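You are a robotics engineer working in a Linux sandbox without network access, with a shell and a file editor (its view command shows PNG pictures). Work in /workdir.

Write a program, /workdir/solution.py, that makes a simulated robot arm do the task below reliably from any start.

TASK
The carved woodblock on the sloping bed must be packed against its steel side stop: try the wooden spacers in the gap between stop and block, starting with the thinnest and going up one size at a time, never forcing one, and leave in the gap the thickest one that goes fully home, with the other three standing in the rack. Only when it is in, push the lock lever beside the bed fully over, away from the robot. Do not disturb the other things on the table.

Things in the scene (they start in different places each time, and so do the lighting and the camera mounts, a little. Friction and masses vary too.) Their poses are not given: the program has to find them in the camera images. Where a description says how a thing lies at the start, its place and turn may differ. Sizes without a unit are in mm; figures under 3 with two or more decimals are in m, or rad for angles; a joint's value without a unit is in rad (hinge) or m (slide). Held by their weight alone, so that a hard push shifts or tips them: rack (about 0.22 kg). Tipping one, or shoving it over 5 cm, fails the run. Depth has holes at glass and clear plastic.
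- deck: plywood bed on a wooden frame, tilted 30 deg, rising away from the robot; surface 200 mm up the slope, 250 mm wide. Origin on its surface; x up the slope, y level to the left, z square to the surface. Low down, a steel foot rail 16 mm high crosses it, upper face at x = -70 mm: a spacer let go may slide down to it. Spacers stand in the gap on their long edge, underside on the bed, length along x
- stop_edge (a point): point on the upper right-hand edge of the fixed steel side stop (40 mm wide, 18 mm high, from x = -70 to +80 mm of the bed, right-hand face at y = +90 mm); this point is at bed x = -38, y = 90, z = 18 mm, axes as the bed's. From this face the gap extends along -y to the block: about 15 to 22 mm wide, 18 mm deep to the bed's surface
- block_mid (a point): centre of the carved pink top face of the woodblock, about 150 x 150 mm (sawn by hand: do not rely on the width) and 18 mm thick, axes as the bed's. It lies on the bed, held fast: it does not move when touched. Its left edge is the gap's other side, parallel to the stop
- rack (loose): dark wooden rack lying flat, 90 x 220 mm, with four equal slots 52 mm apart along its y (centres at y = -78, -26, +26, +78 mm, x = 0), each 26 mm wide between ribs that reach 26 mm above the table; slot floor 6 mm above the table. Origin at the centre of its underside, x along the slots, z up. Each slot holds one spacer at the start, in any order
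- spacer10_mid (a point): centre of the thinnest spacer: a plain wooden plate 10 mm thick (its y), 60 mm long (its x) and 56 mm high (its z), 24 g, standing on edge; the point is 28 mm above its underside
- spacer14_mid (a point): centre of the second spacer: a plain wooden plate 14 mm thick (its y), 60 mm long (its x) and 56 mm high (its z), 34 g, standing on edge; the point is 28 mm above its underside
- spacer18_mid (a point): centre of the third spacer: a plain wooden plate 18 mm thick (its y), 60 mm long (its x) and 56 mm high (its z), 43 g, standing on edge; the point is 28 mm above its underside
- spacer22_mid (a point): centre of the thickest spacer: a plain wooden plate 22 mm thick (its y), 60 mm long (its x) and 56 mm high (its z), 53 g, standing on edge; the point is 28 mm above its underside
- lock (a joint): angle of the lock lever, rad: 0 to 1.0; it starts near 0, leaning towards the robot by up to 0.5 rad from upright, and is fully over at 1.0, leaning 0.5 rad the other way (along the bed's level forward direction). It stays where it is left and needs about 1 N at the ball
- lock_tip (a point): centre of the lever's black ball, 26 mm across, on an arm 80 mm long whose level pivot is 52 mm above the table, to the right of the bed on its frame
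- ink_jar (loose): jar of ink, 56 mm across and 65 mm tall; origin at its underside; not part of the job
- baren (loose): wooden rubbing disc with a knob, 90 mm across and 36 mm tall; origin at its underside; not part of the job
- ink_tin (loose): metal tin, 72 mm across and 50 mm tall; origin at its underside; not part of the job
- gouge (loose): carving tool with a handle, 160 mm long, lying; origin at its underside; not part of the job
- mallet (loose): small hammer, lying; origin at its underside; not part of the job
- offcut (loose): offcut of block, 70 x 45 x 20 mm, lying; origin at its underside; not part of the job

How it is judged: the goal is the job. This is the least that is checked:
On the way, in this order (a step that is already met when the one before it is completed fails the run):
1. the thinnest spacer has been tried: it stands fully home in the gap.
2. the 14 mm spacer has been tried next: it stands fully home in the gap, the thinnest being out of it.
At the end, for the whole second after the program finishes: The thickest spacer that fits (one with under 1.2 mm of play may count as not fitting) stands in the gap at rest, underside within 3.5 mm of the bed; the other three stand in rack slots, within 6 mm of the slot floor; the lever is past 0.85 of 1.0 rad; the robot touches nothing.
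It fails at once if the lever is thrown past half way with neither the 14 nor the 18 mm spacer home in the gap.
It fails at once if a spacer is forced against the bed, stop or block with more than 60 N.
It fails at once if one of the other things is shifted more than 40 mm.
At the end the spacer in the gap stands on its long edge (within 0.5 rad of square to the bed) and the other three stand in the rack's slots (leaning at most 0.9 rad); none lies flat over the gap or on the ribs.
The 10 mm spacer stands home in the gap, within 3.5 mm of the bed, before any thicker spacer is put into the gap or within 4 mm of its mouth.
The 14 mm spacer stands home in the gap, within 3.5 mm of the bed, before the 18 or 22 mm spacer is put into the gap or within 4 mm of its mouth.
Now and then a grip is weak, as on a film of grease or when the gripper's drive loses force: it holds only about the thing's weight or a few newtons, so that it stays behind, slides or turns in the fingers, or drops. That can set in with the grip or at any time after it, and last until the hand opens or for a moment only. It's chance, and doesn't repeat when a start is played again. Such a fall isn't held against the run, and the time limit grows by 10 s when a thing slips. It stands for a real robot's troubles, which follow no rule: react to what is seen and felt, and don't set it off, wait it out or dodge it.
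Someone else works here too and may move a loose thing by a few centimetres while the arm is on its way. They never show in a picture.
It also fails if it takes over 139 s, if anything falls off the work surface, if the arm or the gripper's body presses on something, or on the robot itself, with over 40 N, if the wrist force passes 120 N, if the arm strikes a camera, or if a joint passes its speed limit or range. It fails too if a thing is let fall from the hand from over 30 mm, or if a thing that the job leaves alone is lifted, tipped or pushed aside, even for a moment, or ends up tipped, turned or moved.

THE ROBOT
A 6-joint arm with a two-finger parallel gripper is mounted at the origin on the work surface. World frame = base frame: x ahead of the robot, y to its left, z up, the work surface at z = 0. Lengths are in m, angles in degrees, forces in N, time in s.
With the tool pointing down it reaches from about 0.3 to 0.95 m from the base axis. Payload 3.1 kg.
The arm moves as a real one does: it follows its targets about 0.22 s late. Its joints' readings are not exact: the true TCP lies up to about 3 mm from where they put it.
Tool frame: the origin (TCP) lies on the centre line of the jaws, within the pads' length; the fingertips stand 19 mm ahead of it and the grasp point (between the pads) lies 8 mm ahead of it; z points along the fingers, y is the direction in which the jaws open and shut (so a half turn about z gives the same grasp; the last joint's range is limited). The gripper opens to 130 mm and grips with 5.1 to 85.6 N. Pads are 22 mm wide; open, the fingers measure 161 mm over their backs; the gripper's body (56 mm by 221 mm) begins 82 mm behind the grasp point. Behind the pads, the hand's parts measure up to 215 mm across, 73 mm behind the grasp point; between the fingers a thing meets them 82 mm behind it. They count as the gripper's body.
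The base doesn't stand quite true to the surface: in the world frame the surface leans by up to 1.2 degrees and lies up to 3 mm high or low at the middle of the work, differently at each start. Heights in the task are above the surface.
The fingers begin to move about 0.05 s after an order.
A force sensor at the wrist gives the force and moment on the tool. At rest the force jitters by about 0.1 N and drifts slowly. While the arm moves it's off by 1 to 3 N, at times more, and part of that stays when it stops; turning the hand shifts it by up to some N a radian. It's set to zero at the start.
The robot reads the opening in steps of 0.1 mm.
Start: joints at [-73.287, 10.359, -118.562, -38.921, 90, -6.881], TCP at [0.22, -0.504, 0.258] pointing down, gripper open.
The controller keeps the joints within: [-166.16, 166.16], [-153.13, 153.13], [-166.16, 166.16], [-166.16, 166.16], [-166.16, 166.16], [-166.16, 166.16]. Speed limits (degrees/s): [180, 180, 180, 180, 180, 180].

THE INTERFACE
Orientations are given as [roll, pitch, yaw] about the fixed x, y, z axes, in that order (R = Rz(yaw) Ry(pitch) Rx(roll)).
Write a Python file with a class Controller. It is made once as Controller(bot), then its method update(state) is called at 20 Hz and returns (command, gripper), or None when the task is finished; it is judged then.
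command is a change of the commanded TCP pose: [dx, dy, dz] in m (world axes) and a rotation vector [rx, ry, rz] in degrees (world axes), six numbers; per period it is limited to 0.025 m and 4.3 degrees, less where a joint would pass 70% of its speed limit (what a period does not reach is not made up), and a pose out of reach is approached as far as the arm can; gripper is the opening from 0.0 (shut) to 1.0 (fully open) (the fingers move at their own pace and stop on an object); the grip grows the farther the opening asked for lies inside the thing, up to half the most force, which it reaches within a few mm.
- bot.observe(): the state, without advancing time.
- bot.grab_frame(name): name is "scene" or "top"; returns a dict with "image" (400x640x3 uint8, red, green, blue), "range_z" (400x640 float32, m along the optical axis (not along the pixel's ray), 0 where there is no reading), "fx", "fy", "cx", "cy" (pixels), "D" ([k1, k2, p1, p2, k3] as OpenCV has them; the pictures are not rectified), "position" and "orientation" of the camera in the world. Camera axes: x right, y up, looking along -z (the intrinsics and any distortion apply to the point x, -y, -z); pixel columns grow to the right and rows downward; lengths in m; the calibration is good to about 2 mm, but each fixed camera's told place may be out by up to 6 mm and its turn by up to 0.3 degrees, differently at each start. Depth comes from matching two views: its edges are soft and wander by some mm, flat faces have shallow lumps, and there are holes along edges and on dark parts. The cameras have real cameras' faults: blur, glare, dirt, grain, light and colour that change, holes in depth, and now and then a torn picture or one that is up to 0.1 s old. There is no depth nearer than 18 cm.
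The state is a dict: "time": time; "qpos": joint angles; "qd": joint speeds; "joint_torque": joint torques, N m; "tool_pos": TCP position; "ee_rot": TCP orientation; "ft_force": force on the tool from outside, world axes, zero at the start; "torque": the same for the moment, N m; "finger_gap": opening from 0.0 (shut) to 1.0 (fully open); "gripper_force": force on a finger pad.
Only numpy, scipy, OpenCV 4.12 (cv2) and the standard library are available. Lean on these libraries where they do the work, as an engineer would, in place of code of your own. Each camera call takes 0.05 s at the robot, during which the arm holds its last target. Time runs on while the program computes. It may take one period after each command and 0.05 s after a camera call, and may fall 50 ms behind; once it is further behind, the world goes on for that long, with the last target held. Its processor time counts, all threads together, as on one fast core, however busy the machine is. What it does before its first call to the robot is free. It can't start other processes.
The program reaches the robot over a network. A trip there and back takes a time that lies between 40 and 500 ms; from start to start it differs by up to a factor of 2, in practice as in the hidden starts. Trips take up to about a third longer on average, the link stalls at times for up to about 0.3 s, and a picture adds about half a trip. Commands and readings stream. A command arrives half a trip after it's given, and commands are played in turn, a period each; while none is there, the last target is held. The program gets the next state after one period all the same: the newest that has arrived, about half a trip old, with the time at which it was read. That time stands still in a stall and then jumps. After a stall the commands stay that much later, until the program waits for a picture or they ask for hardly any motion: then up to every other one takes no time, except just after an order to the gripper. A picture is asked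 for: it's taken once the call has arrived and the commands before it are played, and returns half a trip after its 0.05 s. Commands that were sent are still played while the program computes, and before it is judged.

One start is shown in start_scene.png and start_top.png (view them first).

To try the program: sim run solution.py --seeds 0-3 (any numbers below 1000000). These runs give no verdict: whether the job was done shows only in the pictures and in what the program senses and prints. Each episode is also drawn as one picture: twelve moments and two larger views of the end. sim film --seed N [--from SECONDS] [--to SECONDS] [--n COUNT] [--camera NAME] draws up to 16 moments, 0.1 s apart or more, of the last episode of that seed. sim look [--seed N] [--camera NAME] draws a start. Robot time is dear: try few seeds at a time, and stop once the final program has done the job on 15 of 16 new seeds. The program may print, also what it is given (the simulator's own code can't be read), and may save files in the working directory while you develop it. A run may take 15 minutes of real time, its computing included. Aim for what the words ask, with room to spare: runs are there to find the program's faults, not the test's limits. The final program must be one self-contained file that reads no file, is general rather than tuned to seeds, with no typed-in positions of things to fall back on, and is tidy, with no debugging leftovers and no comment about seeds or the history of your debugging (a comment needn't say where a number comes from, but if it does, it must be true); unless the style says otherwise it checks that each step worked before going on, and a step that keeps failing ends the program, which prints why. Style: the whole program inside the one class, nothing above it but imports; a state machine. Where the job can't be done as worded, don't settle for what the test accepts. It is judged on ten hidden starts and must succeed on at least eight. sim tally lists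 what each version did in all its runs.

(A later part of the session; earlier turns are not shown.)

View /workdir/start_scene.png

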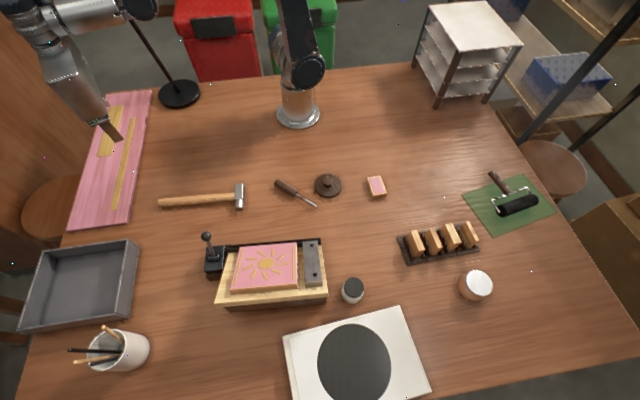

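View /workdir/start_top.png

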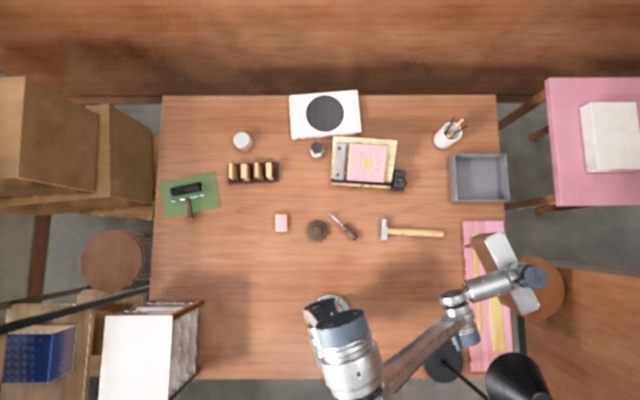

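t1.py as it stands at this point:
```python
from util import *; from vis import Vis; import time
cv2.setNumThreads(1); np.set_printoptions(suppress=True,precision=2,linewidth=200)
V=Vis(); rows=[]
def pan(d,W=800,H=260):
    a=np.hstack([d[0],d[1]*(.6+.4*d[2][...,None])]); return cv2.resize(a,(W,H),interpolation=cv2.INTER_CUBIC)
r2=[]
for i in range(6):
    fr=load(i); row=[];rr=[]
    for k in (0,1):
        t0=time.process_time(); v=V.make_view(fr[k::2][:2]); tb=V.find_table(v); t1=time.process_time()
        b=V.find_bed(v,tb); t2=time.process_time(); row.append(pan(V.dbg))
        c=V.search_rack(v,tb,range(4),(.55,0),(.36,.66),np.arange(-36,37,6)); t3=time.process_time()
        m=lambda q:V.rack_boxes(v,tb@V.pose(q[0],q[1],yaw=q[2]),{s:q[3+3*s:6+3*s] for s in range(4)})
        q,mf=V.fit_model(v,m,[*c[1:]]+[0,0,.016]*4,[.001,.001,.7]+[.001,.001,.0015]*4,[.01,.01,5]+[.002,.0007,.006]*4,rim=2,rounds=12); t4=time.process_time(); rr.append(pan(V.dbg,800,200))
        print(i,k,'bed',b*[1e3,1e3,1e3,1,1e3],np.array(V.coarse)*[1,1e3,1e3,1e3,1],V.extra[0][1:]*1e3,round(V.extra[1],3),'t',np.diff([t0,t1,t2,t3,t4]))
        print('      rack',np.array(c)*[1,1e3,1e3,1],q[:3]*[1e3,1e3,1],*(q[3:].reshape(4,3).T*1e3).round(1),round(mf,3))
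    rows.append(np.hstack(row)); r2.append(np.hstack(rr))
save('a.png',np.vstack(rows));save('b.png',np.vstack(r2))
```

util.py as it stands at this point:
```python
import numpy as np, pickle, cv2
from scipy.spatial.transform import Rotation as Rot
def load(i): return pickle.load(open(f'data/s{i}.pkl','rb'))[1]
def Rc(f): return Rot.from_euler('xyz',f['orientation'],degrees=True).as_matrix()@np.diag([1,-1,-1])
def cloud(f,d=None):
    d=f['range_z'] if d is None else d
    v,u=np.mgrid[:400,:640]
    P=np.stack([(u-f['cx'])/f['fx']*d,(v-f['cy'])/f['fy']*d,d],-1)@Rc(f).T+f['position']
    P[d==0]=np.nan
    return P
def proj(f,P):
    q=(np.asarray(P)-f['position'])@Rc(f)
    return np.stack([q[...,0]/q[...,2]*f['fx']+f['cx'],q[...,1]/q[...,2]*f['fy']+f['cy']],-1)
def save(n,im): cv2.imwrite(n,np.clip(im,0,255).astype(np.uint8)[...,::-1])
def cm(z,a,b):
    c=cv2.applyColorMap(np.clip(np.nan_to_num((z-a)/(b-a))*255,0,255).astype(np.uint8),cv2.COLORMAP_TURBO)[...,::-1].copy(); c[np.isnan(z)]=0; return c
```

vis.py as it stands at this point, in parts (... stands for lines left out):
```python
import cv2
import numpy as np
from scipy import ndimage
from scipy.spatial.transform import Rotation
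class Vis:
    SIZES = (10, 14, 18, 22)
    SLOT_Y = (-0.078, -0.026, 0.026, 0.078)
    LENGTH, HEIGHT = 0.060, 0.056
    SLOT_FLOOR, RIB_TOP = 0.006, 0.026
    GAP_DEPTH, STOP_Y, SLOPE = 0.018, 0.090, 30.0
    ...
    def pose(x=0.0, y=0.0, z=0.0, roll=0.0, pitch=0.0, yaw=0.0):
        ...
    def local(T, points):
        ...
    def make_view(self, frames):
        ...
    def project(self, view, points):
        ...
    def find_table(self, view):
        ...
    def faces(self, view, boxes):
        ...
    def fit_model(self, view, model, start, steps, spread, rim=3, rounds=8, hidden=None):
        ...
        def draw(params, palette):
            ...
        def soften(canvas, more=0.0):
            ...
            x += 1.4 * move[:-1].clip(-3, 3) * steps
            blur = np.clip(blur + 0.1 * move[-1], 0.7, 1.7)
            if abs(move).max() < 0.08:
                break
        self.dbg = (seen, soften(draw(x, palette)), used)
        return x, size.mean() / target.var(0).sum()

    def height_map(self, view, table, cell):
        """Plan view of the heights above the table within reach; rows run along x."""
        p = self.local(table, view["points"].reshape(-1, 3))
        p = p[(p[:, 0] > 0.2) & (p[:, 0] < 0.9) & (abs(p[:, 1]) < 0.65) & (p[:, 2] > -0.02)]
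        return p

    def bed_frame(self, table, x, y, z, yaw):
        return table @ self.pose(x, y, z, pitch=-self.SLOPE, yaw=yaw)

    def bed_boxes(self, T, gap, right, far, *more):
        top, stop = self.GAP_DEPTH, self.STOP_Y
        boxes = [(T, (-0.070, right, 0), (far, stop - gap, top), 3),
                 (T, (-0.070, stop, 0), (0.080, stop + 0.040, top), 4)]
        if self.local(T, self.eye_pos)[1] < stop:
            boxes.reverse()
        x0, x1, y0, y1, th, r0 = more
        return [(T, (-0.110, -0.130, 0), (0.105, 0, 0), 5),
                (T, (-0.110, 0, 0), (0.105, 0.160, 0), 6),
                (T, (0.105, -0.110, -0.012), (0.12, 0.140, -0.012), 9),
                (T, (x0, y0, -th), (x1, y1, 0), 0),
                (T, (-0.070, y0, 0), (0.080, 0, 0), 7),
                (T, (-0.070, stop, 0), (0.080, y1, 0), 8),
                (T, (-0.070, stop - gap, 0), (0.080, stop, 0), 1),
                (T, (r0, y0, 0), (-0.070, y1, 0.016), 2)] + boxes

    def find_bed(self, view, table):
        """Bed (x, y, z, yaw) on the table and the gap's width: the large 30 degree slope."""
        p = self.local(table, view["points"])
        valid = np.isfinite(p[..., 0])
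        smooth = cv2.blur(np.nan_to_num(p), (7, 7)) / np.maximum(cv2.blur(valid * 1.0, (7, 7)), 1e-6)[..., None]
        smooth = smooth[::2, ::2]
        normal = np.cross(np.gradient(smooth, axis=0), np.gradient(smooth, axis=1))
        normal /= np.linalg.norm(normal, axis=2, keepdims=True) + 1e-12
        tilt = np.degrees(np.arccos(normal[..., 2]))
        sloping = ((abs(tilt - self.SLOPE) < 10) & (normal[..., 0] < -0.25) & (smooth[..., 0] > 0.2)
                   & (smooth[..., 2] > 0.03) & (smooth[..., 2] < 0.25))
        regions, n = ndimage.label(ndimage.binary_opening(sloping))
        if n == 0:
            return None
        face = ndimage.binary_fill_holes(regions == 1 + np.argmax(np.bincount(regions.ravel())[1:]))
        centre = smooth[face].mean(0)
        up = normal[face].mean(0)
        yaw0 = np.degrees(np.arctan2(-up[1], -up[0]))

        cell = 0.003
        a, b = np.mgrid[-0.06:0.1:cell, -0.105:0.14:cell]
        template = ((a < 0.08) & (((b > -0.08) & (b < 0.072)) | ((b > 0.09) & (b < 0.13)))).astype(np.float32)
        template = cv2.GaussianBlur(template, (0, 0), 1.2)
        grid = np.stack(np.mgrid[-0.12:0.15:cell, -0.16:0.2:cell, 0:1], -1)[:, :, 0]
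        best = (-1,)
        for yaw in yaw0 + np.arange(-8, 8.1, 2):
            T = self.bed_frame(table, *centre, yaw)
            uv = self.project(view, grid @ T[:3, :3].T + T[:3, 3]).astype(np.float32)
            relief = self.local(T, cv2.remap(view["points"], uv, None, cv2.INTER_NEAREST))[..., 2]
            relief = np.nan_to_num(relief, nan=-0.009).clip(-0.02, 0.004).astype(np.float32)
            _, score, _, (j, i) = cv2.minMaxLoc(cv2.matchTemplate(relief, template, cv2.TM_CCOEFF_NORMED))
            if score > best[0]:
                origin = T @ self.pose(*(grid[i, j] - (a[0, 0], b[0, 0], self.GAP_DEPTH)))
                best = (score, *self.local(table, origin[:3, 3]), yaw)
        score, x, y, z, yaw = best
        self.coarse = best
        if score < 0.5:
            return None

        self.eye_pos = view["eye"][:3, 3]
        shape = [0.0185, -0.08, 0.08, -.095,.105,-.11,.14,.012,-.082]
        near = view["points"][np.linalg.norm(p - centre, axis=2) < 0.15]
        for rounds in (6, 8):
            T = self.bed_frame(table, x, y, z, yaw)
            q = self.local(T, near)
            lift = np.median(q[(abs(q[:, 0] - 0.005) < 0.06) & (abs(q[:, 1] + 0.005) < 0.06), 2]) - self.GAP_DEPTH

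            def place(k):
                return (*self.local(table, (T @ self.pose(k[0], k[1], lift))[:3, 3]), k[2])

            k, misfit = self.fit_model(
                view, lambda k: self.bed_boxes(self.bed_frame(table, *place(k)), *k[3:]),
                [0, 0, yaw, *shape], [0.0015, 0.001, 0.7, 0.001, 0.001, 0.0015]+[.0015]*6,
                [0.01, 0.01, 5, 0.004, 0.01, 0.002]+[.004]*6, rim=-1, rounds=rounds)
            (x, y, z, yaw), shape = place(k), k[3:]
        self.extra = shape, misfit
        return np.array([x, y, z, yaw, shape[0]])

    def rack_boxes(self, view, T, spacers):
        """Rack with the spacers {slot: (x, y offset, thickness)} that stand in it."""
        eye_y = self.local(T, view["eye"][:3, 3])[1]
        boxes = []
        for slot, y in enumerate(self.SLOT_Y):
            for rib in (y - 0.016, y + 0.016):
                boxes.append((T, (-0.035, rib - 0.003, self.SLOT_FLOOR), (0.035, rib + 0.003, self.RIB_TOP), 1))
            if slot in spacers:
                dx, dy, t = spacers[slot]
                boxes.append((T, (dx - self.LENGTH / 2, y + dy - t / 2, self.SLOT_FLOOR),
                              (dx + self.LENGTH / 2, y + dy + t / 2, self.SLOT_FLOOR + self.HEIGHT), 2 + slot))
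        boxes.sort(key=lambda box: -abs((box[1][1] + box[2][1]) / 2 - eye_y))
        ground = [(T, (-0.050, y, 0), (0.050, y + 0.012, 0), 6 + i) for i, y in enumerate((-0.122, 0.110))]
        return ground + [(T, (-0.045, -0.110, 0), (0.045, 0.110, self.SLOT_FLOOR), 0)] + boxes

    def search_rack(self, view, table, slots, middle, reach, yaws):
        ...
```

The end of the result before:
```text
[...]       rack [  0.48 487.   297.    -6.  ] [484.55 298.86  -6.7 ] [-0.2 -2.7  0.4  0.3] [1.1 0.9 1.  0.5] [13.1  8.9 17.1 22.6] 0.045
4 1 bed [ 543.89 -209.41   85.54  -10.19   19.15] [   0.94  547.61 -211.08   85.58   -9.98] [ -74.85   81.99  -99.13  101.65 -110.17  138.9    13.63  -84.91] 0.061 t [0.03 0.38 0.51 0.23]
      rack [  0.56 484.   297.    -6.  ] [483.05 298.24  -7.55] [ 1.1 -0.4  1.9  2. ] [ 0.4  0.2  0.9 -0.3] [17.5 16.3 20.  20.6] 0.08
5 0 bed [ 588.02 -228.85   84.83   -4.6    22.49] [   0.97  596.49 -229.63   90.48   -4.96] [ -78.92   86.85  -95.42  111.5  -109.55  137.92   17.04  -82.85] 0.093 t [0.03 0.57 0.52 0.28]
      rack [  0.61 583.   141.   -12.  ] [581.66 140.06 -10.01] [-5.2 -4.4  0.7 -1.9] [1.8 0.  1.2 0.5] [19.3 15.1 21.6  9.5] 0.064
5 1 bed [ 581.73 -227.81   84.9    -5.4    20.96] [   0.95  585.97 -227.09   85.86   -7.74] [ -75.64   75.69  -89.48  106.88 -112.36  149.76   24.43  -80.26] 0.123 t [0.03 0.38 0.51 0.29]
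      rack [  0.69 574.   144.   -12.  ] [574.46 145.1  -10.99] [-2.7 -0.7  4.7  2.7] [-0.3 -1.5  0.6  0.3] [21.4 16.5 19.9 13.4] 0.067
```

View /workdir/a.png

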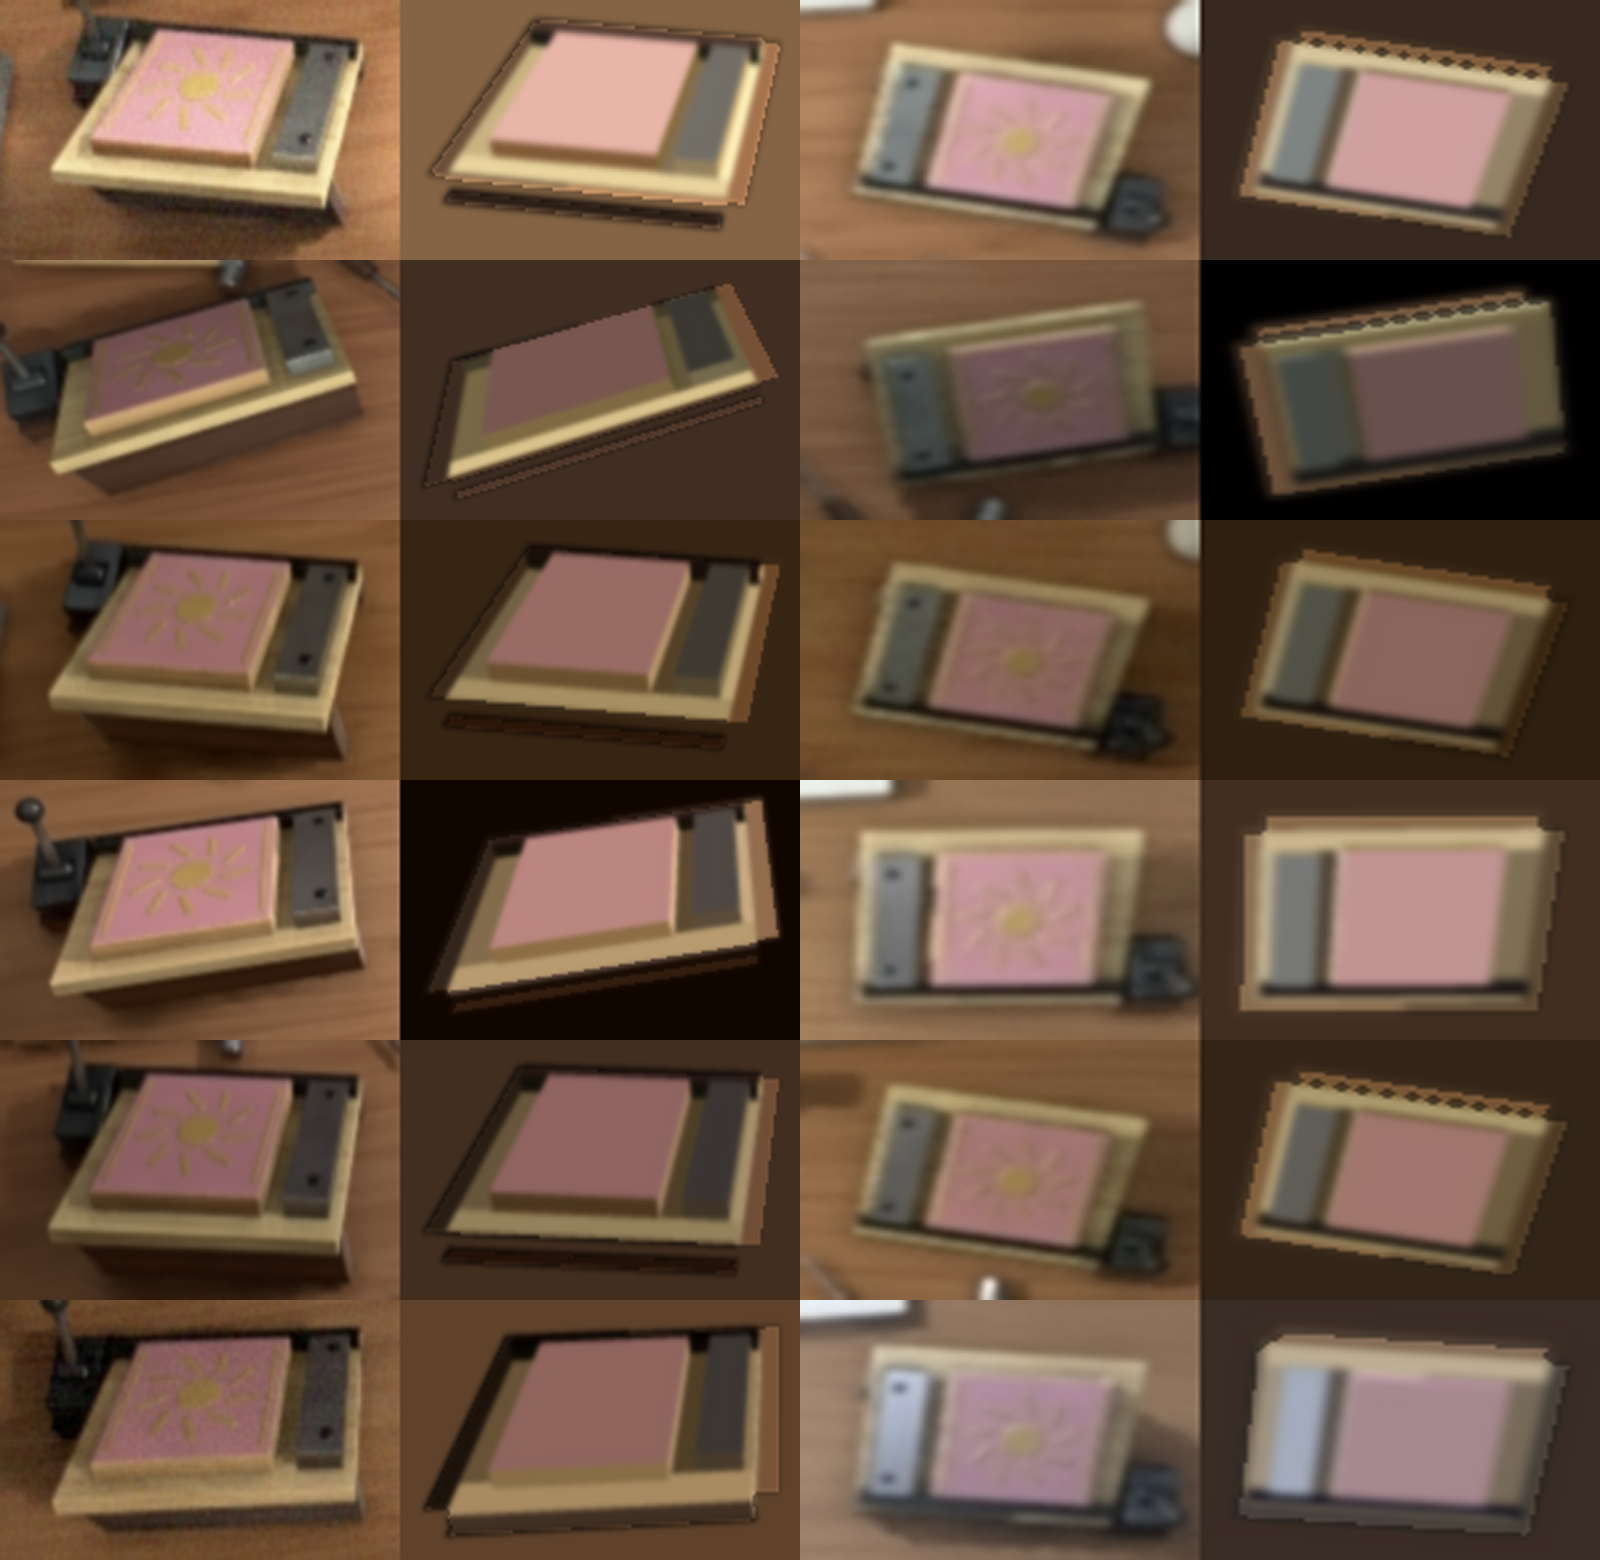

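```bash
cd /workdir; python3 - <<'E'
s=open('vis.py').read()
a=s.index("    def height_map"); b=s.index("    def bed_frame"); s=s[:a]+s[b:]
a=s.index("    def bed_boxes"); b=s.index("    def find_bed")
s=s[:a]+'''    def bed_boxes(self, view, T, gap, right):
        """Backdrop, deck (in strips, as they are shaded differently), rail, block and stop."""
        top, stop = self.GAP_DEPTH, self.STOP_Y
        upper = [((-0.070, right, 0), (0.080, stop - gap, top)),
                 ((-0.070, stop, 0), (0.080, stop + 0.040, top))]
        if self.local(T, view["eye"][:3, 3])[1] < stop:
            upper.reverse()
        parts = [((-0.125, -0.130, 0), (0.100, 0, 0)),
                 ((-0.125, -0.090, 0), (0.100, 0.160, 0)),
                 ((0.060, -0.110, -0.012), (0.125, 0.140, -0.012)),
                 ((-0.100, -0.110, -0.012), (0.100, 0.140, 0)),
                 ((-0.100, -0.110, 0), (-0.070, 0.140, 0)),
                 ((-0.070, -0.110, 0), (0.080, 0, 0)),
                 ((-0.070, stop, 0), (0.080, 0.140, 0)),
                 ((-0.070, stop - gap, 0), (0.080, stop, 0)),
                 ((-0.084, -0.110, 0), (-0.070, 0.140, 0.016))] + upper
        return [(T, low, high, material) for material, (low, high) in enumerate(parts)]

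'''+s[b:]
a=s.index("        cell = 0.003\n        a, b = np.mgrid[-0.06"); b=s.index("    def rack_boxes")
s=s[:a]+'''        cell = 0.003
        a, b = np.mgrid[-0.096:0.1:cell, -0.105:0.14:cell]
        raised = (a < -0.07) | ((b > -0.08) & (b < 0.072)) | ((b > 0.09) & (b < 0.13))
        template = cv2.GaussianBlur((raised & (a > -0.084) & (a < 0.08)).astype(np.float32), (0, 0), 1.5)
        near = view["points"][np.linalg.norm(p - centre, axis=2) < 0.22]
        edges = np.arange(-0.14, 0.15, cell), np.arange(-0.16, 0.2, cell)
        best = (-1,)
        for yaw in yaw0 + np.arange(-8, 8.1, 2):
            T = self.bed_frame(table, *centre, yaw)
            q = self.local(T, near)
            total, count = (cv2.GaussianBlur(np.histogram2d(q[:, 0], q[:, 1], edges, weights=w)[0], (0, 0), 1)
                            for w in (q[:, 2].clip(-0.02, 0.004) + 0.02, None))
            relief = (total / (count + 0.01)).astype(np.float32)
            _, score, _, (j, i) = cv2.minMaxLoc(cv2.matchTemplate(relief, template, cv2.TM_CCOEFF_NORMED))
            origin = T @ self.pose(edges[0][i] + cell / 2 - a[0, 0], edges[1][j] + cell / 2 - b[0, 0], -self.GAP_DEPTH)
            best = max(best, (score, *self.local(table, origin[:3, 3]), yaw))
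        score, x, y, z, yaw = best
        self.coarse = best
        if score < 0.5:
            return None

        T = self.bed_frame(table, x, y, z, yaw)
        q = self.local(T, near)
        lift = np.median(q[(abs(q[:, 0] - 0.005) < 0.06) & (abs(q[:, 1]) < 0.06), 2]) - self.GAP_DEPTH

        def place(k):
            return (*self.local(table, (T @ self.pose(k[0], k[1], lift))[:3, 3]), k[2])

        k, misfit = self.fit_model(
            view, lambda k: self.bed_boxes(view, self.bed_frame(table, *place(k)), *k[3:]),
            start=[0, 0, yaw, 0.0185, -0.078], steps=[0.0015, 0.001, 0.7, 0.001, 0.001],
            spread=[0.01, 0.01, 5, 0.001, 0.004], rim=-2, rounds=10)
        self.extra = k[3:], misfit
        return np.array([*place(k), k[3]])

'''+s[b:]
open('vis.py','w').write(s)
E
OPENBLAS_NUM_THREADS=1 python3 t1.py | grep bed
cat > exp_tail.py <<'E'

import pickle
class Controller(Vis):
    def __init__(s,bot):
        cv2.setNumThreads(1)
        s.bot=bot; s.gen=None; s.grip=1.; s.log=[]; s.tag=''; s.frames=[]
    def tool(s): return s.pose(*s.now['tool_pos'],*s.now['ee_rot'])
    def update(s,state):
        s.now=state
        if s.gen is None: s.cmd=s.tool(); s.gen=s.run()
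        old=s.cmd.copy()
        try: next(s.gen)
        except StopIteration:
            pickle.dump((s.log,s.frames,s.bed,s.rack),open('/workdir/data/exp.pkl','wb')); return None
        s.log.append((s.tag,state,s.cmd.copy(),s.grip))
        return [*(s.cmd[:3,3]-old[:3,3]),*Rotation.from_matrix(s.cmd[:3,:3]@old[:3,:3].T).as_rotvec(degrees=True)],s.grip
    def move(s,T,dur):
        A=s.cmd.copy(); rv=Rotation.from_matrix(T[:3,:3]@A[:3,:3].T).as_rotvec(); n=int(dur*20)
        for i in range(1,n+1):
            u=i/n;u=u*u*(3-2*u); s.cmd=np.eye(4); s.cmd[:3,3]=A[:3,3]+u*(T[:3,3]-A[:3,3]); s.cmd[:3,:3]=Rotation.from_rotvec(u*rv).as_matrix()@A[:3,:3]; yield
    def wait(s,t):
        for i in range(int(t*20)): yield
    def trim(s,T):
        yield from s.wait(1.2)
        M=s.tool(); N=s.cmd.copy(); N[:3,3]+=T[:3,3]-M[:3,3]; N[:3,:3]=T[:3,:3]@M[:3,:3].T@N[:3,:3]
        yield from s.move(N,.2); yield from s.wait(1)
    def pics(s):
        for n in('scene','top'): s.frames.append((s.tag,s.bot.grab_frame(n),s.bot.observe()))
    def touch(s,d,dist,v,lim):
        f0=s.now['ft_force'].copy(); A=s.cmd.copy()
        for i in range(int(dist/v*20)):
            if -(s.now['ft_force']-f0)@d>lim: break
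            s.cmd[:3,3]+=d*v/20; yield
        yield from s.wait(1.2)
    def sh(s,d):
        N=s.cmd.copy(); N[:3,3]+=d; return N
    def run(s):
        beds=[];racks=[]
        for n in('scene','top'):
            v=s.make_view([s.bot.grab_frame(n)]); tb=s.find_table(v); b=s.find_bed(v,tb); beds.append(s.bed_frame(tb,*b[:4]))
            c=s.search_rack(v,tb,range(4),(.55,0),(.36,.66),np.arange(-18,19,6))
            m=lambda q:s.rack_boxes(v,tb@s.pose(q[0],q[1],yaw=q[2]),{k:q[3+3*k:6+3*k] for k in range(4)})
            q,mf=s.fit_model(v,m,[*c[1:]]+[0,0,.016]*4,[.001,.001,.7]+[.001,.001,.0015]*4,[.01,.01,5]+[.002,.0007,.006]*4,rim=2)
            racks.append(tb@s.pose(q[0],q[1],yaw=q[2]))
            if n=='scene': slot=np.argmin(q[5::3])
        def av(L):
            T=np.mean(L,0); T[:3,:3]=Rotation.from_matrix([l[:3,:3] for l in L]).mean().as_matrix(); return T
        s.bed=B=av(beds); s.rack=K=av(racks)
        s.tag='go'; s.grip=.031/.13
        H=K@s.pose(0,s.SLOT_Y[slot],.062+.019+.025,roll=180)
        M=H.copy(); M[:3,3]=.5,-.2,.26
        yield from s.move(M,2); M=H.copy(); M[2,3]=.22; yield from s.move(M,1.5); yield from s.move(H,1)
        s.tag='hover'; yield from s.trim(H); s.pics()
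        s.tag='down'; yield from s.move(s.sh(-K[:3,2]*.050),.8); yield from s.wait(.6)
        s.tag='close'
        for g in (.0095,.009,.008,.006,0): s.grip=g/.13; yield from s.wait(.8)
        s.tag='lift'; yield from s.move(s.sh(K[:3,2]*.08),.8); yield from s.wait(1); s.pics()
        yield from s.move(s.sh(K[:3,2]*.06),.5)
        s.tag='carry'; H=B@s.pose(-.02,.081,.018+.05+.012,roll=180)
        yield from s.move(H@s.pose(z=-.06),2); yield from s.move(H,.8)
        s.tag='hov2'; yield from s.trim(H); s.pics()
        s.tag='ins'; yield from s.touch(-B[:3,2],.04,.005,4)
        s.tag='back'; yield from s.move(s.sh(B[:3,2]*.007),.3); yield from s.wait(1); s.pics()
        for k in range(2):
            s.tag='left'; yield from s.touch(B[:3,1],.015,.003,3)
            s.tag='rel'; yield from s.move(s.sh(-B[:3,1]*.005),.3); yield from s.wait(1)
            s.tag='right'; yield from s.touch(-B[:3,1],.015,.003,3)
            s.tag='rel'; yield from s.move(s.sh(B[:3,1]*.005),.3); yield from s.wait(1)
            if k==0: s.tag='along'; yield from s.move(s.sh(B[:3,0]*.06),1); yield from s.wait(1)
        s.tag='out'; yield from s.move(s.sh(B[:3,2]*.022),.6); yield from s.move(s.sh(B[:3,1]*.008),.4);yield from s.wait(1)
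        s.tag='onstop'; yield from s.touch(-B[:3,2],.02,.005,4)
E
cat vis.py exp_tail.py > exp.py; sim run exp.py --seeds 3
```

```text
0 0 bed [ 545.71 -266.09   78.96  -11.24   21.48] [   0.74  546.41 -267.88   80.28  -11.54] [-75.79] 0.249 t [0.06 0.36 0.55 0.35]
0 1 bed [ 564.68 -264.93   85.72  -11.41   19.61] [   0.96  562.61 -267.07   83.06  -10.66] [-74.58] 0.06 t [0.06 0.2  0.55 0.3 ]
1 0 bed [ 483.11 -256.29   74.34   10.39   19.98] [   0.73  478.44 -255.46   72.16    8.49] [-78.21] 0.147 t [0.03 0.28 0.55 0.38]
1 1 bed [ 497.15 -243.88   85.64   10.34   19.38] [   0.93  492.19 -246.74   80.68    9.96] [-76.46] 0.12 t [0.03 0.17 0.5  0.29]
2 0 bed [ 523.01 -259.99   77.44   -9.54   21.56] [   0.73  525.65 -261.79   78.67   -8.63] [-76.44] 0.226 t [0.03 0.28 0.52 0.38]
2 1 bed [ 546.2  -264.53   86.06   -9.59   21.19] [   0.94  542.57 -263.63   82.94  -10.56] [-75.55] 0.054 t [0.03 0.2  0.51 0.24]
3 0 bed [ 588.8  -245.82   79.42    1.96   19.02] [   0.75  586.92 -245.24   79.42    1.74] [-75.62] 0.2 t [0.03 0.34 0.55 0.36]
3 1 bed [ 599.36 -248.16   85.88    1.55   18.96] [   0.95  595.38 -248.42   81.66    1.07] [-73.96] 0.069 t [0.03 0.2  0.52 0.3 ]
4 0 bed [ 531.05 -206.75   76.03   -9.35   21.18] [   0.71  524.41 -206.07   71.1   -10.  ] [-74.73] 0.253 t [0.03 0.3  0.54 0.39]
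4 1 bed [ 544.26 -209.73   85.79  -10.1    18.68] [   0.96  541.81 -211.58   82.33   -9.98] [-74.77] 0.061 t [0.03 0.17 0.56 0.22]
5 0 bed [ 587.32 -229.48   84.12   -4.63   22.07] [   0.75  577.81 -229.51   79.73   -4.96] [-78.22] 0.095 t [0.03 0.34 0.54 0.34]
5 1 bed [ 583.53 -227.49   85.98   -5.27   21.33] [   0.95  580.59 -227.84   82.61   -5.74] [-76.14] 0.138 t [0.03 0.22 0.55 0.33]
seed 3: ran (78.99 s, 1.31 s of it while the program computed)
  peaks (forces smoothed over 0.04 s; joint_speed as a share of its limit): {'wrist_N': 2.86, 'joint_speed': 0.31}
seed 3 drawn, picture: /workdir/pics/film_7_3.png
1 run
```

View /workdir/pics/film_7_3.png

```bash
cd /workdir; cp data/exp.pkl data/exp1.pkl; cat > l.py <<'E'
from util import *; from vis import Vis; import sys
np.set_printoptions(suppress=True,precision=2,linewidth=220,floatmode='fixed')
log,frames,B,K=pickle.load(open('data/exp.pkl','rb')); V=Vis()
st=int(sys.argv[1]); tags=sys.argv[2:]
for i,(tag,s,c,g) in enumerate(log):
    if i%st or tag not in tags: continue
    F=K if tag in('go','hover','down','close','lift') else B
    M=V.pose(*s['tool_pos'],*s['ee_rot'])
    print(i,tag,'%.2f'%s['time'],V.local(F,M[:3,3])*1e3,'c-m',(c[:3,3]-M[:3,3])@F[:3,:3]*1e3,Rot.from_matrix(c[:3,:3]@M[:3,:3].T).as_rotvec(degrees=True)@F[:3,:3],'F',s['ft_force']@F[:3,:3],'T',(s['torque']@F[:3,:3]*1e3).astype(int),'g %.1f %.1f %.1f'%(g*130,s['finger_gap']*130,s['gripper_force']))
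E
python3 l.py 6 go hover down close lift carry hov2 ins back
```

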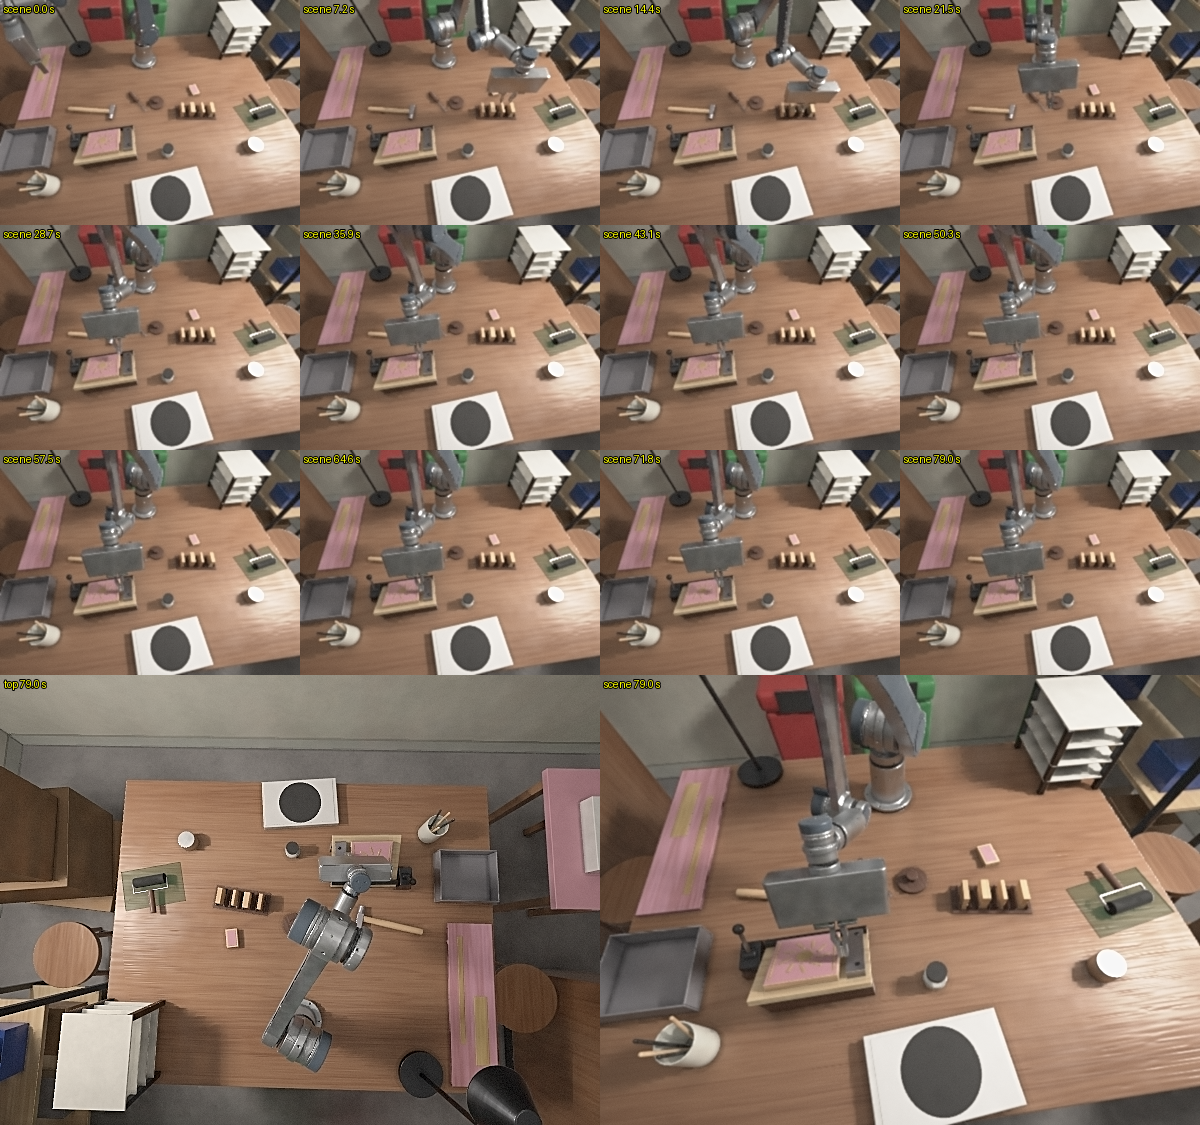

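```text
0 go 0.00 [-131.49 -761.65  261.47] c-m [0.44 0.62 0.00] [ 0.00 -0.00  0.11] F [0.00 0.00 0.00] T [-5  0  4] g 31.0 130.0 0.0
6 go 2.72 [-131.48 -761.67  261.50] c-m [19.38 27.13  0.03] [ 0.03 -0.10  4.79] F [-0.08 -0.05  0.07] T [-4 -1  4] g 31.0 130.0 0.0
12 go 3.01 [-131.37 -761.53  261.57] c-m [59.18 82.81  0.07] [ 0.11 -0.35 14.58] F [-0.45 -0.49 -0.68] T [-13  16  -4] g 31.0 100.0 0.0
18 go 3.32 [-118.40 -744.72  265.31] c-m [ 97.42 137.61  -3.53] [ 0.67 -0.41 23.91] F [ 0.49 -1.50  0.33] T [-34  39  -5] g 31.0 32.1 0.0
24 go 3.60 [ -84.37 -698.84  266.06] c-m [116.20 165.58  -4.15] [ 0.70 -0.33 28.82] F [-1.27 -0.33  0.68] T [-11  21  -1] g 31.0 31.0 0.0
30 go 3.92 [ -32.27 -627.05  266.27] c-m [108.85 156.38  -4.23] [ 0.62 -0.18 27.15] F [0.47 1.09 1.41] T [ 3 34 -1] g 31.0 31.0 0.0
36 go 4.22 [  20.27 -551.65  266.17] c-m [ 83.32 118.75  -4.06] [ 0.22  0.13 20.74] F [1.72 0.55 0.22] T [24 10 -9] g 31.0 31.0 0.0
42 go 4.52 [  65.34 -485.36  266.10] c-m [39.13 70.53 -5.10] [ 0.08  0.35 10.08] F [-1.41  1.29 -0.71] T [29 30 -1] g 31.0 31.0 0.0
48 go 4.82 [  96.90 -441.63  266.85] c-m [-12.20 112.19 -13.44] [0.06 0.68 2.33] F [-1.35  1.15 -0.53] T [59 21  3] g 31.0 31.0 0.0
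54 go 5.12 [ 104.88 -424.72  266.11] c-m [-50.04 224.25 -24.16] [0.32 0.52 0.37] F [ 0.03 -1.03  0.09] T [-12 -16   0] g 31.0 31.0 0.0
60 go 5.41 [  91.43 -357.74  259.85] c-m [-66.46 286.25 -29.36] [0.32 0.46 0.30] F [-1.05 -0.77  0.97] T [-71  39  -8] g 31.0 31.0 0.0
66 go 5.72 [  65.07 -234.92  249.13] c-m [-59.87 248.81 -26.22] [0.33 0.50 0.40] F [-2.46  1.49  2.17] T [-8 45 -3] g 31.0 31.0 0.0
72 go 6.02 [  32.68 -103.70  237.37] c-m [-30.55 130.27 -22.63] [0.08 0.37 0.17] F [-2.18 -0.52 -1.52] T [35 87 -1] g 31.0 31.0 0.0
78 go 6.32 [  8.39  -7.93 228.65] c-m [ -7.09  34.29 -56.11] [0.12 0.32 0.14] F [-2.49  1.53 -0.53] T [96 70  4] g 31.0 31.0 0.0
84 go 6.61 [  2.51  21.89 223.02] c-m [ -2.15   4.20 -98.93] [0.13 0.60 0.10] F [-1.36  0.47  0.69] T [17 77 12] g 31.0 31.0 0.0
90 hover 6.92 [  2.89  24.39 188.69] c-m [ -2.89   1.61 -82.69] [0.11 0.71 0.17] F [-0.30 -0.08  0.47] T [-7 52 -4] g 31.0 31.0 0.0
96 hover 7.21 [  2.71  23.11 141.74] c-m [ -2.71   2.89 -35.74] [0.16 0.64 0.32] F [-1.35  0.52 -0.52] T [ 0 51  0] g 31.0 31.0 0.0
102 hover 7.52 [  1.38  22.58 114.02] c-m [-1.38  3.42 -8.02] [0.20 0.60 0.31] F [-0.92  0.11 -0.94] T [-3 46 -4] g 31.0 31.0 0.0
108 hover 7.82 [  0.15  23.19 111.09] c-m [-0.15  2.81 -5.09] [0.20 0.62 0.15] F [-1.34 -0.11  0.15] T [-7 51 -2] g 31.0 31.0 0.0
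114 hover 8.12 [ -0.22  23.25 110.70] c-m [ 0.25  3.17 -5.44] [0.26 0.69 0.10] F [-1.25 -0.15  0.05] T [-1 38 -5] g 31.0 31.0 0.0
120 hover 8.42 [ -0.27  23.22 110.62] c-m [ 0.49  5.53 -9.32] [0.46 1.18 0.17] F [-1.35 -0.04 -0.09] T [-3 48  0] g 31.0 31.0 0.0
126 hover 8.71 [ -0.43  23.13 109.91] c-m [ 0.65  5.62 -8.61] [0.50 1.12 0.16] F [-1.13  0.00  0.13] T [-4 32  0] g 31.0 31.0 0.0
132 hover 9.02 [ -0.53  25.25 106.01] c-m [ 0.75  3.49 -4.71] [0.29 0.62 0.09] F [-1.13  0.06 -0.19] T [ 6 27 -5] g 31.0 31.0 0.0
138 down 9.32 [  0.05  25.92 106.06] c-m [ 0.16  2.82 -5.32] [0.22 0.63 0.08] F [-1.50 -0.13 -0.05] T [-4 26 -5] g 31.0 31.0 0.0
144 down 10.95 [ -0.07  25.92 105.89] c-m [  0.28   2.83 -24.93] [0.23 0.58 0.08] F [-1.58  0.13 -0.05] T [-3 28  0] g 31.0 31.0 0.0
150 down 11.25 [ -0.30  25.79 104.88] c-m [  0.51   2.95 -48.97] [0.29 0.49 0.08] F [-1.82  0.27  0.21] T [-3 43 -3] g 31.0 31.0 0.0
156 down 11.55 [ 0.76 26.50 90.25] c-m [ -0.55   2.25 -38.95] [0.21 0.63 0.07] F [-1.56  0.10  0.49] T [-4 41 -1] g 31.0 31.0 0.0
162 down 11.84 [-0.06 26.16 66.45] c-m [  0.28   2.59 -15.15] [0.25 0.55 0.06] F [-1.40  0.53 -0.88] T [-3 36  8] g 31.0 31.0 0.0
168 close 12.15 [-0.14 26.17 56.69] c-m [ 0.36  2.57 -5.40] [0.23 0.59 0.05] F [-1.40 -0.02  0.01] T [-6 37  4] g 9.5 31.0 0.0
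174 close 12.45 [-0.14 26.18 56.05] c-m [ 0.36  2.57 -4.75] [0.22 0.60 0.05] F [-1.33 -0.10  0.02] T [-4 31 -5] g 9.5 31.0 0.0
180 close 12.75 [-0.19 26.18 55.94] c-m [ 0.41  2.57 -4.64] [0.22 0.58 0.05] F [-1.47 -0.11  0.06] T [ 6 42  2] g 9.5 9.9 12.6
186 close 13.04 [-0.05 26.00 55.94] c-m [ 0.27  2.74 -4.64] [0.22 0.59 0.08] F [-1.49  0.14  0.06] T [ 9 54 -3] g 9.0 9.9 17.0
192 close 13.34 [-0.03 25.96 55.93] c-m [ 0.24  2.79 -4.64] [0.22 0.59 0.08] F [-1.58  0.02  0.15] T [-6 50  6] g 9.0 9.8 33.3
198 close 13.65 [-0.02 25.96 55.93] c-m [ 0.24  2.79 -4.64] [0.22 0.59 0.08] F [-1.30  0.23 -0.21] T [ 6 39 -8] g 8.0 9.9 1.4
204 close 13.95 [-0.00 25.93 55.94] c-m [ 0.22  2.81 -4.64] [0.23 0.59 0.09] F [-1.48  0.18 -0.05] T [11 44 -8] g 8.0 9.9 1.3
210 close 14.25 [-0.00 25.93 55.94] c-m [ 0.22  2.81 -4.64] [0.23 0.59 0.08] F [-1.47  0.22 -0.12] T [ 5 32 -3] g 8.0 9.9 1.3
216 close 14.54 [-0.01 25.93 55.93] c-m [ 0.22  2.81 -4.64] [0.23 0.59 0.08] F [-1.50  0.13 -0.17] T [15 36 -1] g 6.0 9.9 1.3
222 close 14.85 [-0.00 25.93 55.93] c-m [ 0.22  2.82 -4.64] [0.23 0.59 0.09] F [-1.59  0.19 -0.06] T [13 37  0] g 6.0 9.9 1.3
228 close 15.15 [-0.01 25.93 55.93] c-m [ 0.22  2.82 -4.64] [0.23 0.59 0.09] F [-1.43  0.24 -0.05] T [13 37 -2] g 6.0 9.9 1.3
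234 close 15.45 [-0.01 25.93 55.93] c-m [ 0.22  2.81 -4.64] [0.23 0.59 0.08] F [-1.56  0.18 -0.05] T [ 4 40  5] g 0.0 9.9 1.3
240 close 15.75 [-0.01 25.93 55.93] c-m [ 0.22  2.81 -4.64] [0.23 0.59 0.08] F [-1.42  0.15 -0.08] T [11 45 -8] g 0.0 9.9 1.3
246 lift 16.05 [-0.01 25.93 55.93] c-m [ 0.22  2.81 -3.74] [0.23 0.59 0.08] F [-1.40  0.14 -0.15] T [ 8 33 -2] g 0.0 9.9 1.3
252 lift 16.35 [-0.00 25.93 55.93] c-m [ 0.22  2.81 27.90] [0.23 0.59 0.08] F [-1.36  0.25 -0.11] T [ 5 45 -3] g 0.0 9.9 1.3
258 lift 16.65 [-0.06 25.88 56.05] c-m [ 0.28  2.87 67.87] [0.24 0.58 0.09] F [-1.37  0.15 -0.76] T [16 12 -1] g 0.0 9.9 1.3
264 lift 16.93 [-1.26 24.93 76.65] c-m [ 1.48  3.82 54.65] [0.36 0.42 0.08] F [-1.62  1.43 -0.08] T [-9 33 -1] g 0.0 9.9 1.3
270 lift 17.24 [ -0.63  25.06 117.30] c-m [ 0.84  3.69 14.00] [0.30 0.52 0.08] F [-1.36 -0.56 -0.57] T [ 0 37  2] g 0.0 0.5 0.0
276 lift 17.53 [ -0.28  25.16 133.82] c-m [ 0.49  3.59 -2.52] [0.29 0.55 0.08] F [-1.46 -0.19 -0.15] T [-2 43 -1] g 0.0 0.5 0.0
282 lift 17.84 [  0.09  25.36 135.54] c-m [ 0.12  3.38 -2.56] [0.28 0.57 0.12] F [-1.38  0.25 -0.07] T [ 1 27 -2] g 0.0 0.5 0.0
288 lift 19.48 [ -0.05  25.92 135.90] c-m [ 0.26  2.82 42.44] [0.24 0.59 0.08] F [-1.16 -0.02  0.00] T [-6 36 -1] g 0.0 0.5 0.0
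294 carry 19.78 [-78.89 514.99 108.64] c-m [28.25 -4.13 45.87] [ 0.38 -0.02  0.04] F [-1.10 -0.59  0.02] T [ 0 32 -5] g 0.0 0.5 0.0
300 carry 20.08 [-61.21 515.24 137.74] c-m [ 14.09 -53.78  15.09] [ 0.58 -3.36  1.06] F [-1.20  0.53  0.51] T [ 6 37 -2] g 0.0 0.5 0.0
306 carry 20.38 [-49.52 513.59 158.32] c-m [   8.24 -133.96   -8.25] [ 0.67 -8.68  2.46] F [-1.12  2.06  1.28] T [ 186   54 -103] g 0.0 0.5 0.0
312 carry 20.68 [-46.05 473.98 157.35] c-m [  11.65 -190.92  -10.53] [  1.07 -12.92   3.72] F [-1.82 -0.19  1.13] T [ 53  90 -30] g 0.0 0.5 0.0
318 carry 20.98 [-39.42 400.00 154.71] c-m [  11.69 -210.57  -11.05] [  1.07 -14.23   4.09] F [-0.86  1.19  0.22] T [ 29 217 -11] g 0.0 0.5 0.0
324 carry 21.27 [-31.80 306.94 151.47] c-m [   9.27 -190.49  -10.27] [  0.90 -12.77   3.60] F [-1.01  0.92  0.30] T [ 20 344 -11] g 0.0 0.5 0.0
330 carry 21.57 [-25.41 210.96 148.43] c-m [   5.36 -129.15   -8.40] [ 0.96 -8.71  2.43] F [-1.73  0.79  1.41] T [  1 481  -6] g 0.0 0.5 0.0
336 carry 21.88 [-22.57 129.47 146.32] c-m [  2.57 -48.47 -20.24] [ 0.72 -3.38  1.01] F [-1.15 -0.01  0.15] T [-48 598  -5] g 0.0 0.5 0.0
342 carry 22.18 [-19.72  85.45 145.27] c-m [ -0.28  -4.45 -51.35] [ 0.52 -0.19  0.18] F [-1.73 -0.97  0.81] T [-46 651  -3] g 0.0 0.5 0.0
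348 hov2 22.48 [-18.26  78.63 134.84] c-m [ -1.74   2.37 -54.84] [ 0.29  0.54 -0.04] F [-1.52  0.04  2.38] T [  3 662  -6] g 0.0 0.5 0.0
354 hov2 22.78 [-18.07  78.79 105.61] c-m [ -1.93   2.21 -25.61] [ 0.15  0.56 -0.06] F [-0.93  0.51  0.22] T [  9 655   1] g 0.0 0.5 0.0
360 hov2 23.08 [-18.30  78.54  86.56] c-m [-1.70  2.46 -6.56] [0.19 0.56 0.03] F [-1.54  0.48  0.19] T [ 12 658   1] g 0.0 0.5 0.0
366 hov2 23.38 [-18.19  78.24  84.59] c-m [-1.81  2.76 -4.59] [0.24 0.60 0.07] F [-1.13  0.22  0.40] T [ 15 660  -3] g 0.0 0.5 0.0
372 hov2 23.68 [-18.27  78.22  84.38] c-m [-2.00  3.22 -5.07] [0.28 0.68 0.09] F [-1.31  0.26  0.29] T [ 15 662  -5] g 0.0 0.5 0.0
378 hov2 23.98 [-18.30  78.24  84.34] c-m [-3.43  5.54 -8.72] [0.48 1.18 0.16] F [-1.30  0.25  0.50] T [  7 657   6] g 0.0 0.5 0.0
384 hov2 24.27 [-18.37  78.51  83.96] c-m [-3.36  5.28 -8.35] [0.47 1.14 0.15] F [-1.39  0.45  0.63] T [ -2 658  -1] g 0.0 0.5 0.0
390 hov2 24.58 [-19.55  80.72  80.58] c-m [-2.18  3.06 -4.97] [0.29 0.71 0.06] F [-1.27  0.23  0.55] T [  9 660   4] g 0.0 0.5 0.0
396 ins 24.88 [-19.93  80.98  80.04] c-m [-1.80  2.80 -4.68] [0.25 0.61 0.08] F [-1.51  0.23  0.51] T [  3 647  -4] g 0.0 0.5 0.0
402 ins 26.50 [-20.03  81.02  79.95] c-m [-1.70  2.76 -6.08] [0.24 0.59 0.08] F [-1.35  0.30  0.55] T [  9 650  -5] g 0.0 0.5 0.0
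408 ins 26.80 [-20.16  81.03  79.76] c-m [-1.57  2.75 -7.39] [0.23 0.57 0.09] F [-1.42  0.22  0.42] T [  2 669   0] g 0.0 0.5 0.0
414 ins 27.11 [-20.59  81.18  78.04] c-m [-1.14  2.60 -7.18] [0.17 0.46 0.12] F [-1.31  0.08  0.32] T [ -1 645   5] g 0.0 0.5 0.0
420 ins 27.40 [-20.19  81.07  76.94] c-m [-1.53  2.71 -7.58] [0.22 0.55 0.10] F [-1.38  0.28  0.37] T [  8 647  -5] g 0.0 0.5 0.0
426 ins 27.70 [-20.07  81.03  75.55] c-m [-1.66  2.75 -7.69] [0.23 0.58 0.09] F [-1.46 -0.21  0.51] T [  6 652   1] g 0.0 0.5 0.0
432 ins 28.01 [-20.04  81.02  74.04] c-m [-1.69  2.76 -7.67] [0.23 0.58 0.08] F [-1.50  0.03  0.35] T [  0 643  -1] g 0.0 0.5 0.0
438 ins 28.31 [-20.03  81.02  72.55] c-m [-1.70  2.76 -7.68] [0.24 0.59 0.08] F [-1.44  0.25  0.46] T [  5 641   5] g 0.0 0.5 0.0
444 ins 28.61 [-20.03  81.03  71.05] c-m [-1.70  2.76 -7.68] [0.24 0.59 0.08] F [-1.37  0.15  0.29] T [  0 660   2] g 0.0 0.5 0.0
450 ins 28.91 [-20.03  81.02  69.55] c-m [-1.70  2.76 -7.68] [0.24 0.59 0.08] F [-1.41  0.37  0.32] T [ 17 642   4] g 0.0 0.5 0.0
456 ins 29.21 [-20.03  81.02  68.05] c-m [-1.70  2.76 -7.68] [0.24 0.59 0.08] F [-1.64  0.30  0.56] T [  5 645   0] g 0.0 0.5 0.0
462 ins 29.51 [-20.03  81.02  66.55] c-m [-1.70  2.76 -7.68] [0.24 0.59 0.08] F [-1.40  0.23  0.64] T [  5 657  -1] g 0.0 0.5 0.0
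468 ins 29.81 [-20.03  81.03  65.05] c-m [-1.70  2.76 -7.68] [0.24 0.59 0.08] F [-1.39  0.23  0.51] T [  0 647  17] g 0.0 0.5 0.0
474 ins 30.11 [-20.03  81.03  63.55] c-m [-1.70  2.76 -7.68] [0.24 0.59 0.08] F [-1.07  0.27  0.66] T [  4 646   5] g 0.0 0.5 0.0
480 ins 30.41 [-20.03  81.02  62.05] c-m [-1.70  2.76 -7.68] [0.24 0.59 0.08] F [-1.46 -0.04  0.47] T [  5 650 -10] g 0.0 0.5 0.0
486 ins 30.71 [-20.04  81.03  60.55] c-m [-1.69  2.75 -7.68] [0.24 0.59 0.08] F [-1.17  0.13  0.59] T [  8 645  -6] g 0.0 0.5 0.0
492 ins 31.01 [-20.04  81.03  59.05] c-m [-1.69  2.75 -7.68] [0.24 0.59 0.08] F [-1.37  0.34  0.60] T [ -3 652   9] g 0.0 0.5 0.0
498 ins 31.31 [-20.04  81.03  57.55] c-m [-1.69  2.75 -7.68] [0.24 0.59 0.08] F [-1.34  0.30  0.53] T [  3 652   3] g 0.0 0.5 0.0
504 ins 31.61 [-20.04  81.03  56.05] c-m [-1.69  2.75 -7.68] [0.24 0.59 0.08] F [-1.34  0.29  0.60] T [  5 647   1] g 0.0 0.5 0.0
510 ins 31.91 [-20.04  81.03  54.55] c-m [-1.69  2.75 -7.68] [0.24 0.59 0.08] F [-1.48  0.28  0.16] T [  3 650   0] g 0.0 0.5 0.0
516 ins 32.20 [-20.04  81.03  53.09] c-m [-1.69  2.75 -7.72] [0.24 0.59 0.08] F [-1.57  0.31  0.52] T [ -1 648   1] g 0.0 0.5 0.0
522 ins 32.50 [-20.04  81.03  51.59] c-m [-1.69  2.75 -7.72] [0.24 0.59 0.08] F [-1.54  0.00  0.46] T [  9 650  -6] g 0.0 0.5 0.0
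528 ins 32.81 [-20.04  81.03  50.04] c-m [-1.69  2.75 -7.68] [0.24 0.59 0.08] F [-1.46  0.28  0.93] T [  0 645   3] g 0.0 0.5 0.0
534 ins 33.11 [-20.04  81.03  48.55] c-m [-1.69  2.75 -7.68] [0.24 0.59 0.08] F [-1.36  0.35  0.77] T [  4 641   3] g 0.0 0.5 0.0
540 ins 33.41 [-20.04  81.03  47.05] c-m [-1.69  2.75 -7.68] [0.24 0.59 0.08] F [-1.29  0.12  0.41] T [  4 647   3] g 0.0 0.5 0.0
546 ins 33.71 [-20.04  81.03  45.55] c-m [-1.69  2.75 -7.68] [0.24 0.59 0.08] F [-1.39  0.64  0.49] T [  4 644   0] g 0.0 0.5 0.0
552 ins 34.01 [-20.04  81.03  44.05] c-m [-1.69  2.75 -7.68] [0.24 0.59 0.08] F [-1.35  0.18  0.49] T [  5 644   0] g 0.0 0.5 0.0
558 ins 34.31 [-20.04  81.03  42.55] c-m [-1.69  2.75 -6.93] [0.24 0.59 0.08] F [-1.28  0.27  0.28] T [  3 653   4] g 0.0 0.5 0.0
564 ins 34.61 [-20.04  81.03  41.04] c-m [-1.69  2.75 -5.43] [0.24 0.59 0.08] F [-1.23  0.22  0.47] T [  6 647   5] g 0.0 0.5 0.0
570 ins 34.89 [-20.05  81.03  40.06] c-m [-1.68  2.75 -4.44] [0.24 0.58 0.08] F [-1.13  0.47  0.53] T [  2 648   6] g 0.0 0.5 0.0
576 ins 35.21 [-20.04  81.03  39.95] c-m [-1.69  2.75 -4.34] [0.24 0.59 0.08] F [-1.36  0.16  0.40] T [  5 649   2] g 0.0 0.5 0.0
582 back 35.51 [-20.04  81.03  39.95] c-m [-1.69  2.75 -0.83] [0.24 0.59 0.08] F [-1.32  0.24  0.46] T [ 10 653   4] g 0.0 0.5 0.0
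588 back 35.81 [-20.04  81.03  39.94] c-m [-1.69  2.75  2.67] [0.24 0.59 0.08] F [-1.26  0.32  0.38] T [  2 650   2] g 0.0 0.5 0.0
594 back 36.11 [-19.30  81.08  41.32] c-m [-2.43  2.70  1.29] [0.29 0.69 0.05] F [-1.15  0.62  0.17] T [  9 640  -8] g 0.0 0.5 0.0
600 back 36.40 [-19.65  81.26  46.26] c-m [-2.08  2.52 -3.65] [0.26 0.63 0.04] F [-1.53  0.20  0.39] T [ 12 659  -2] g 0.0 0.5 0.0
```

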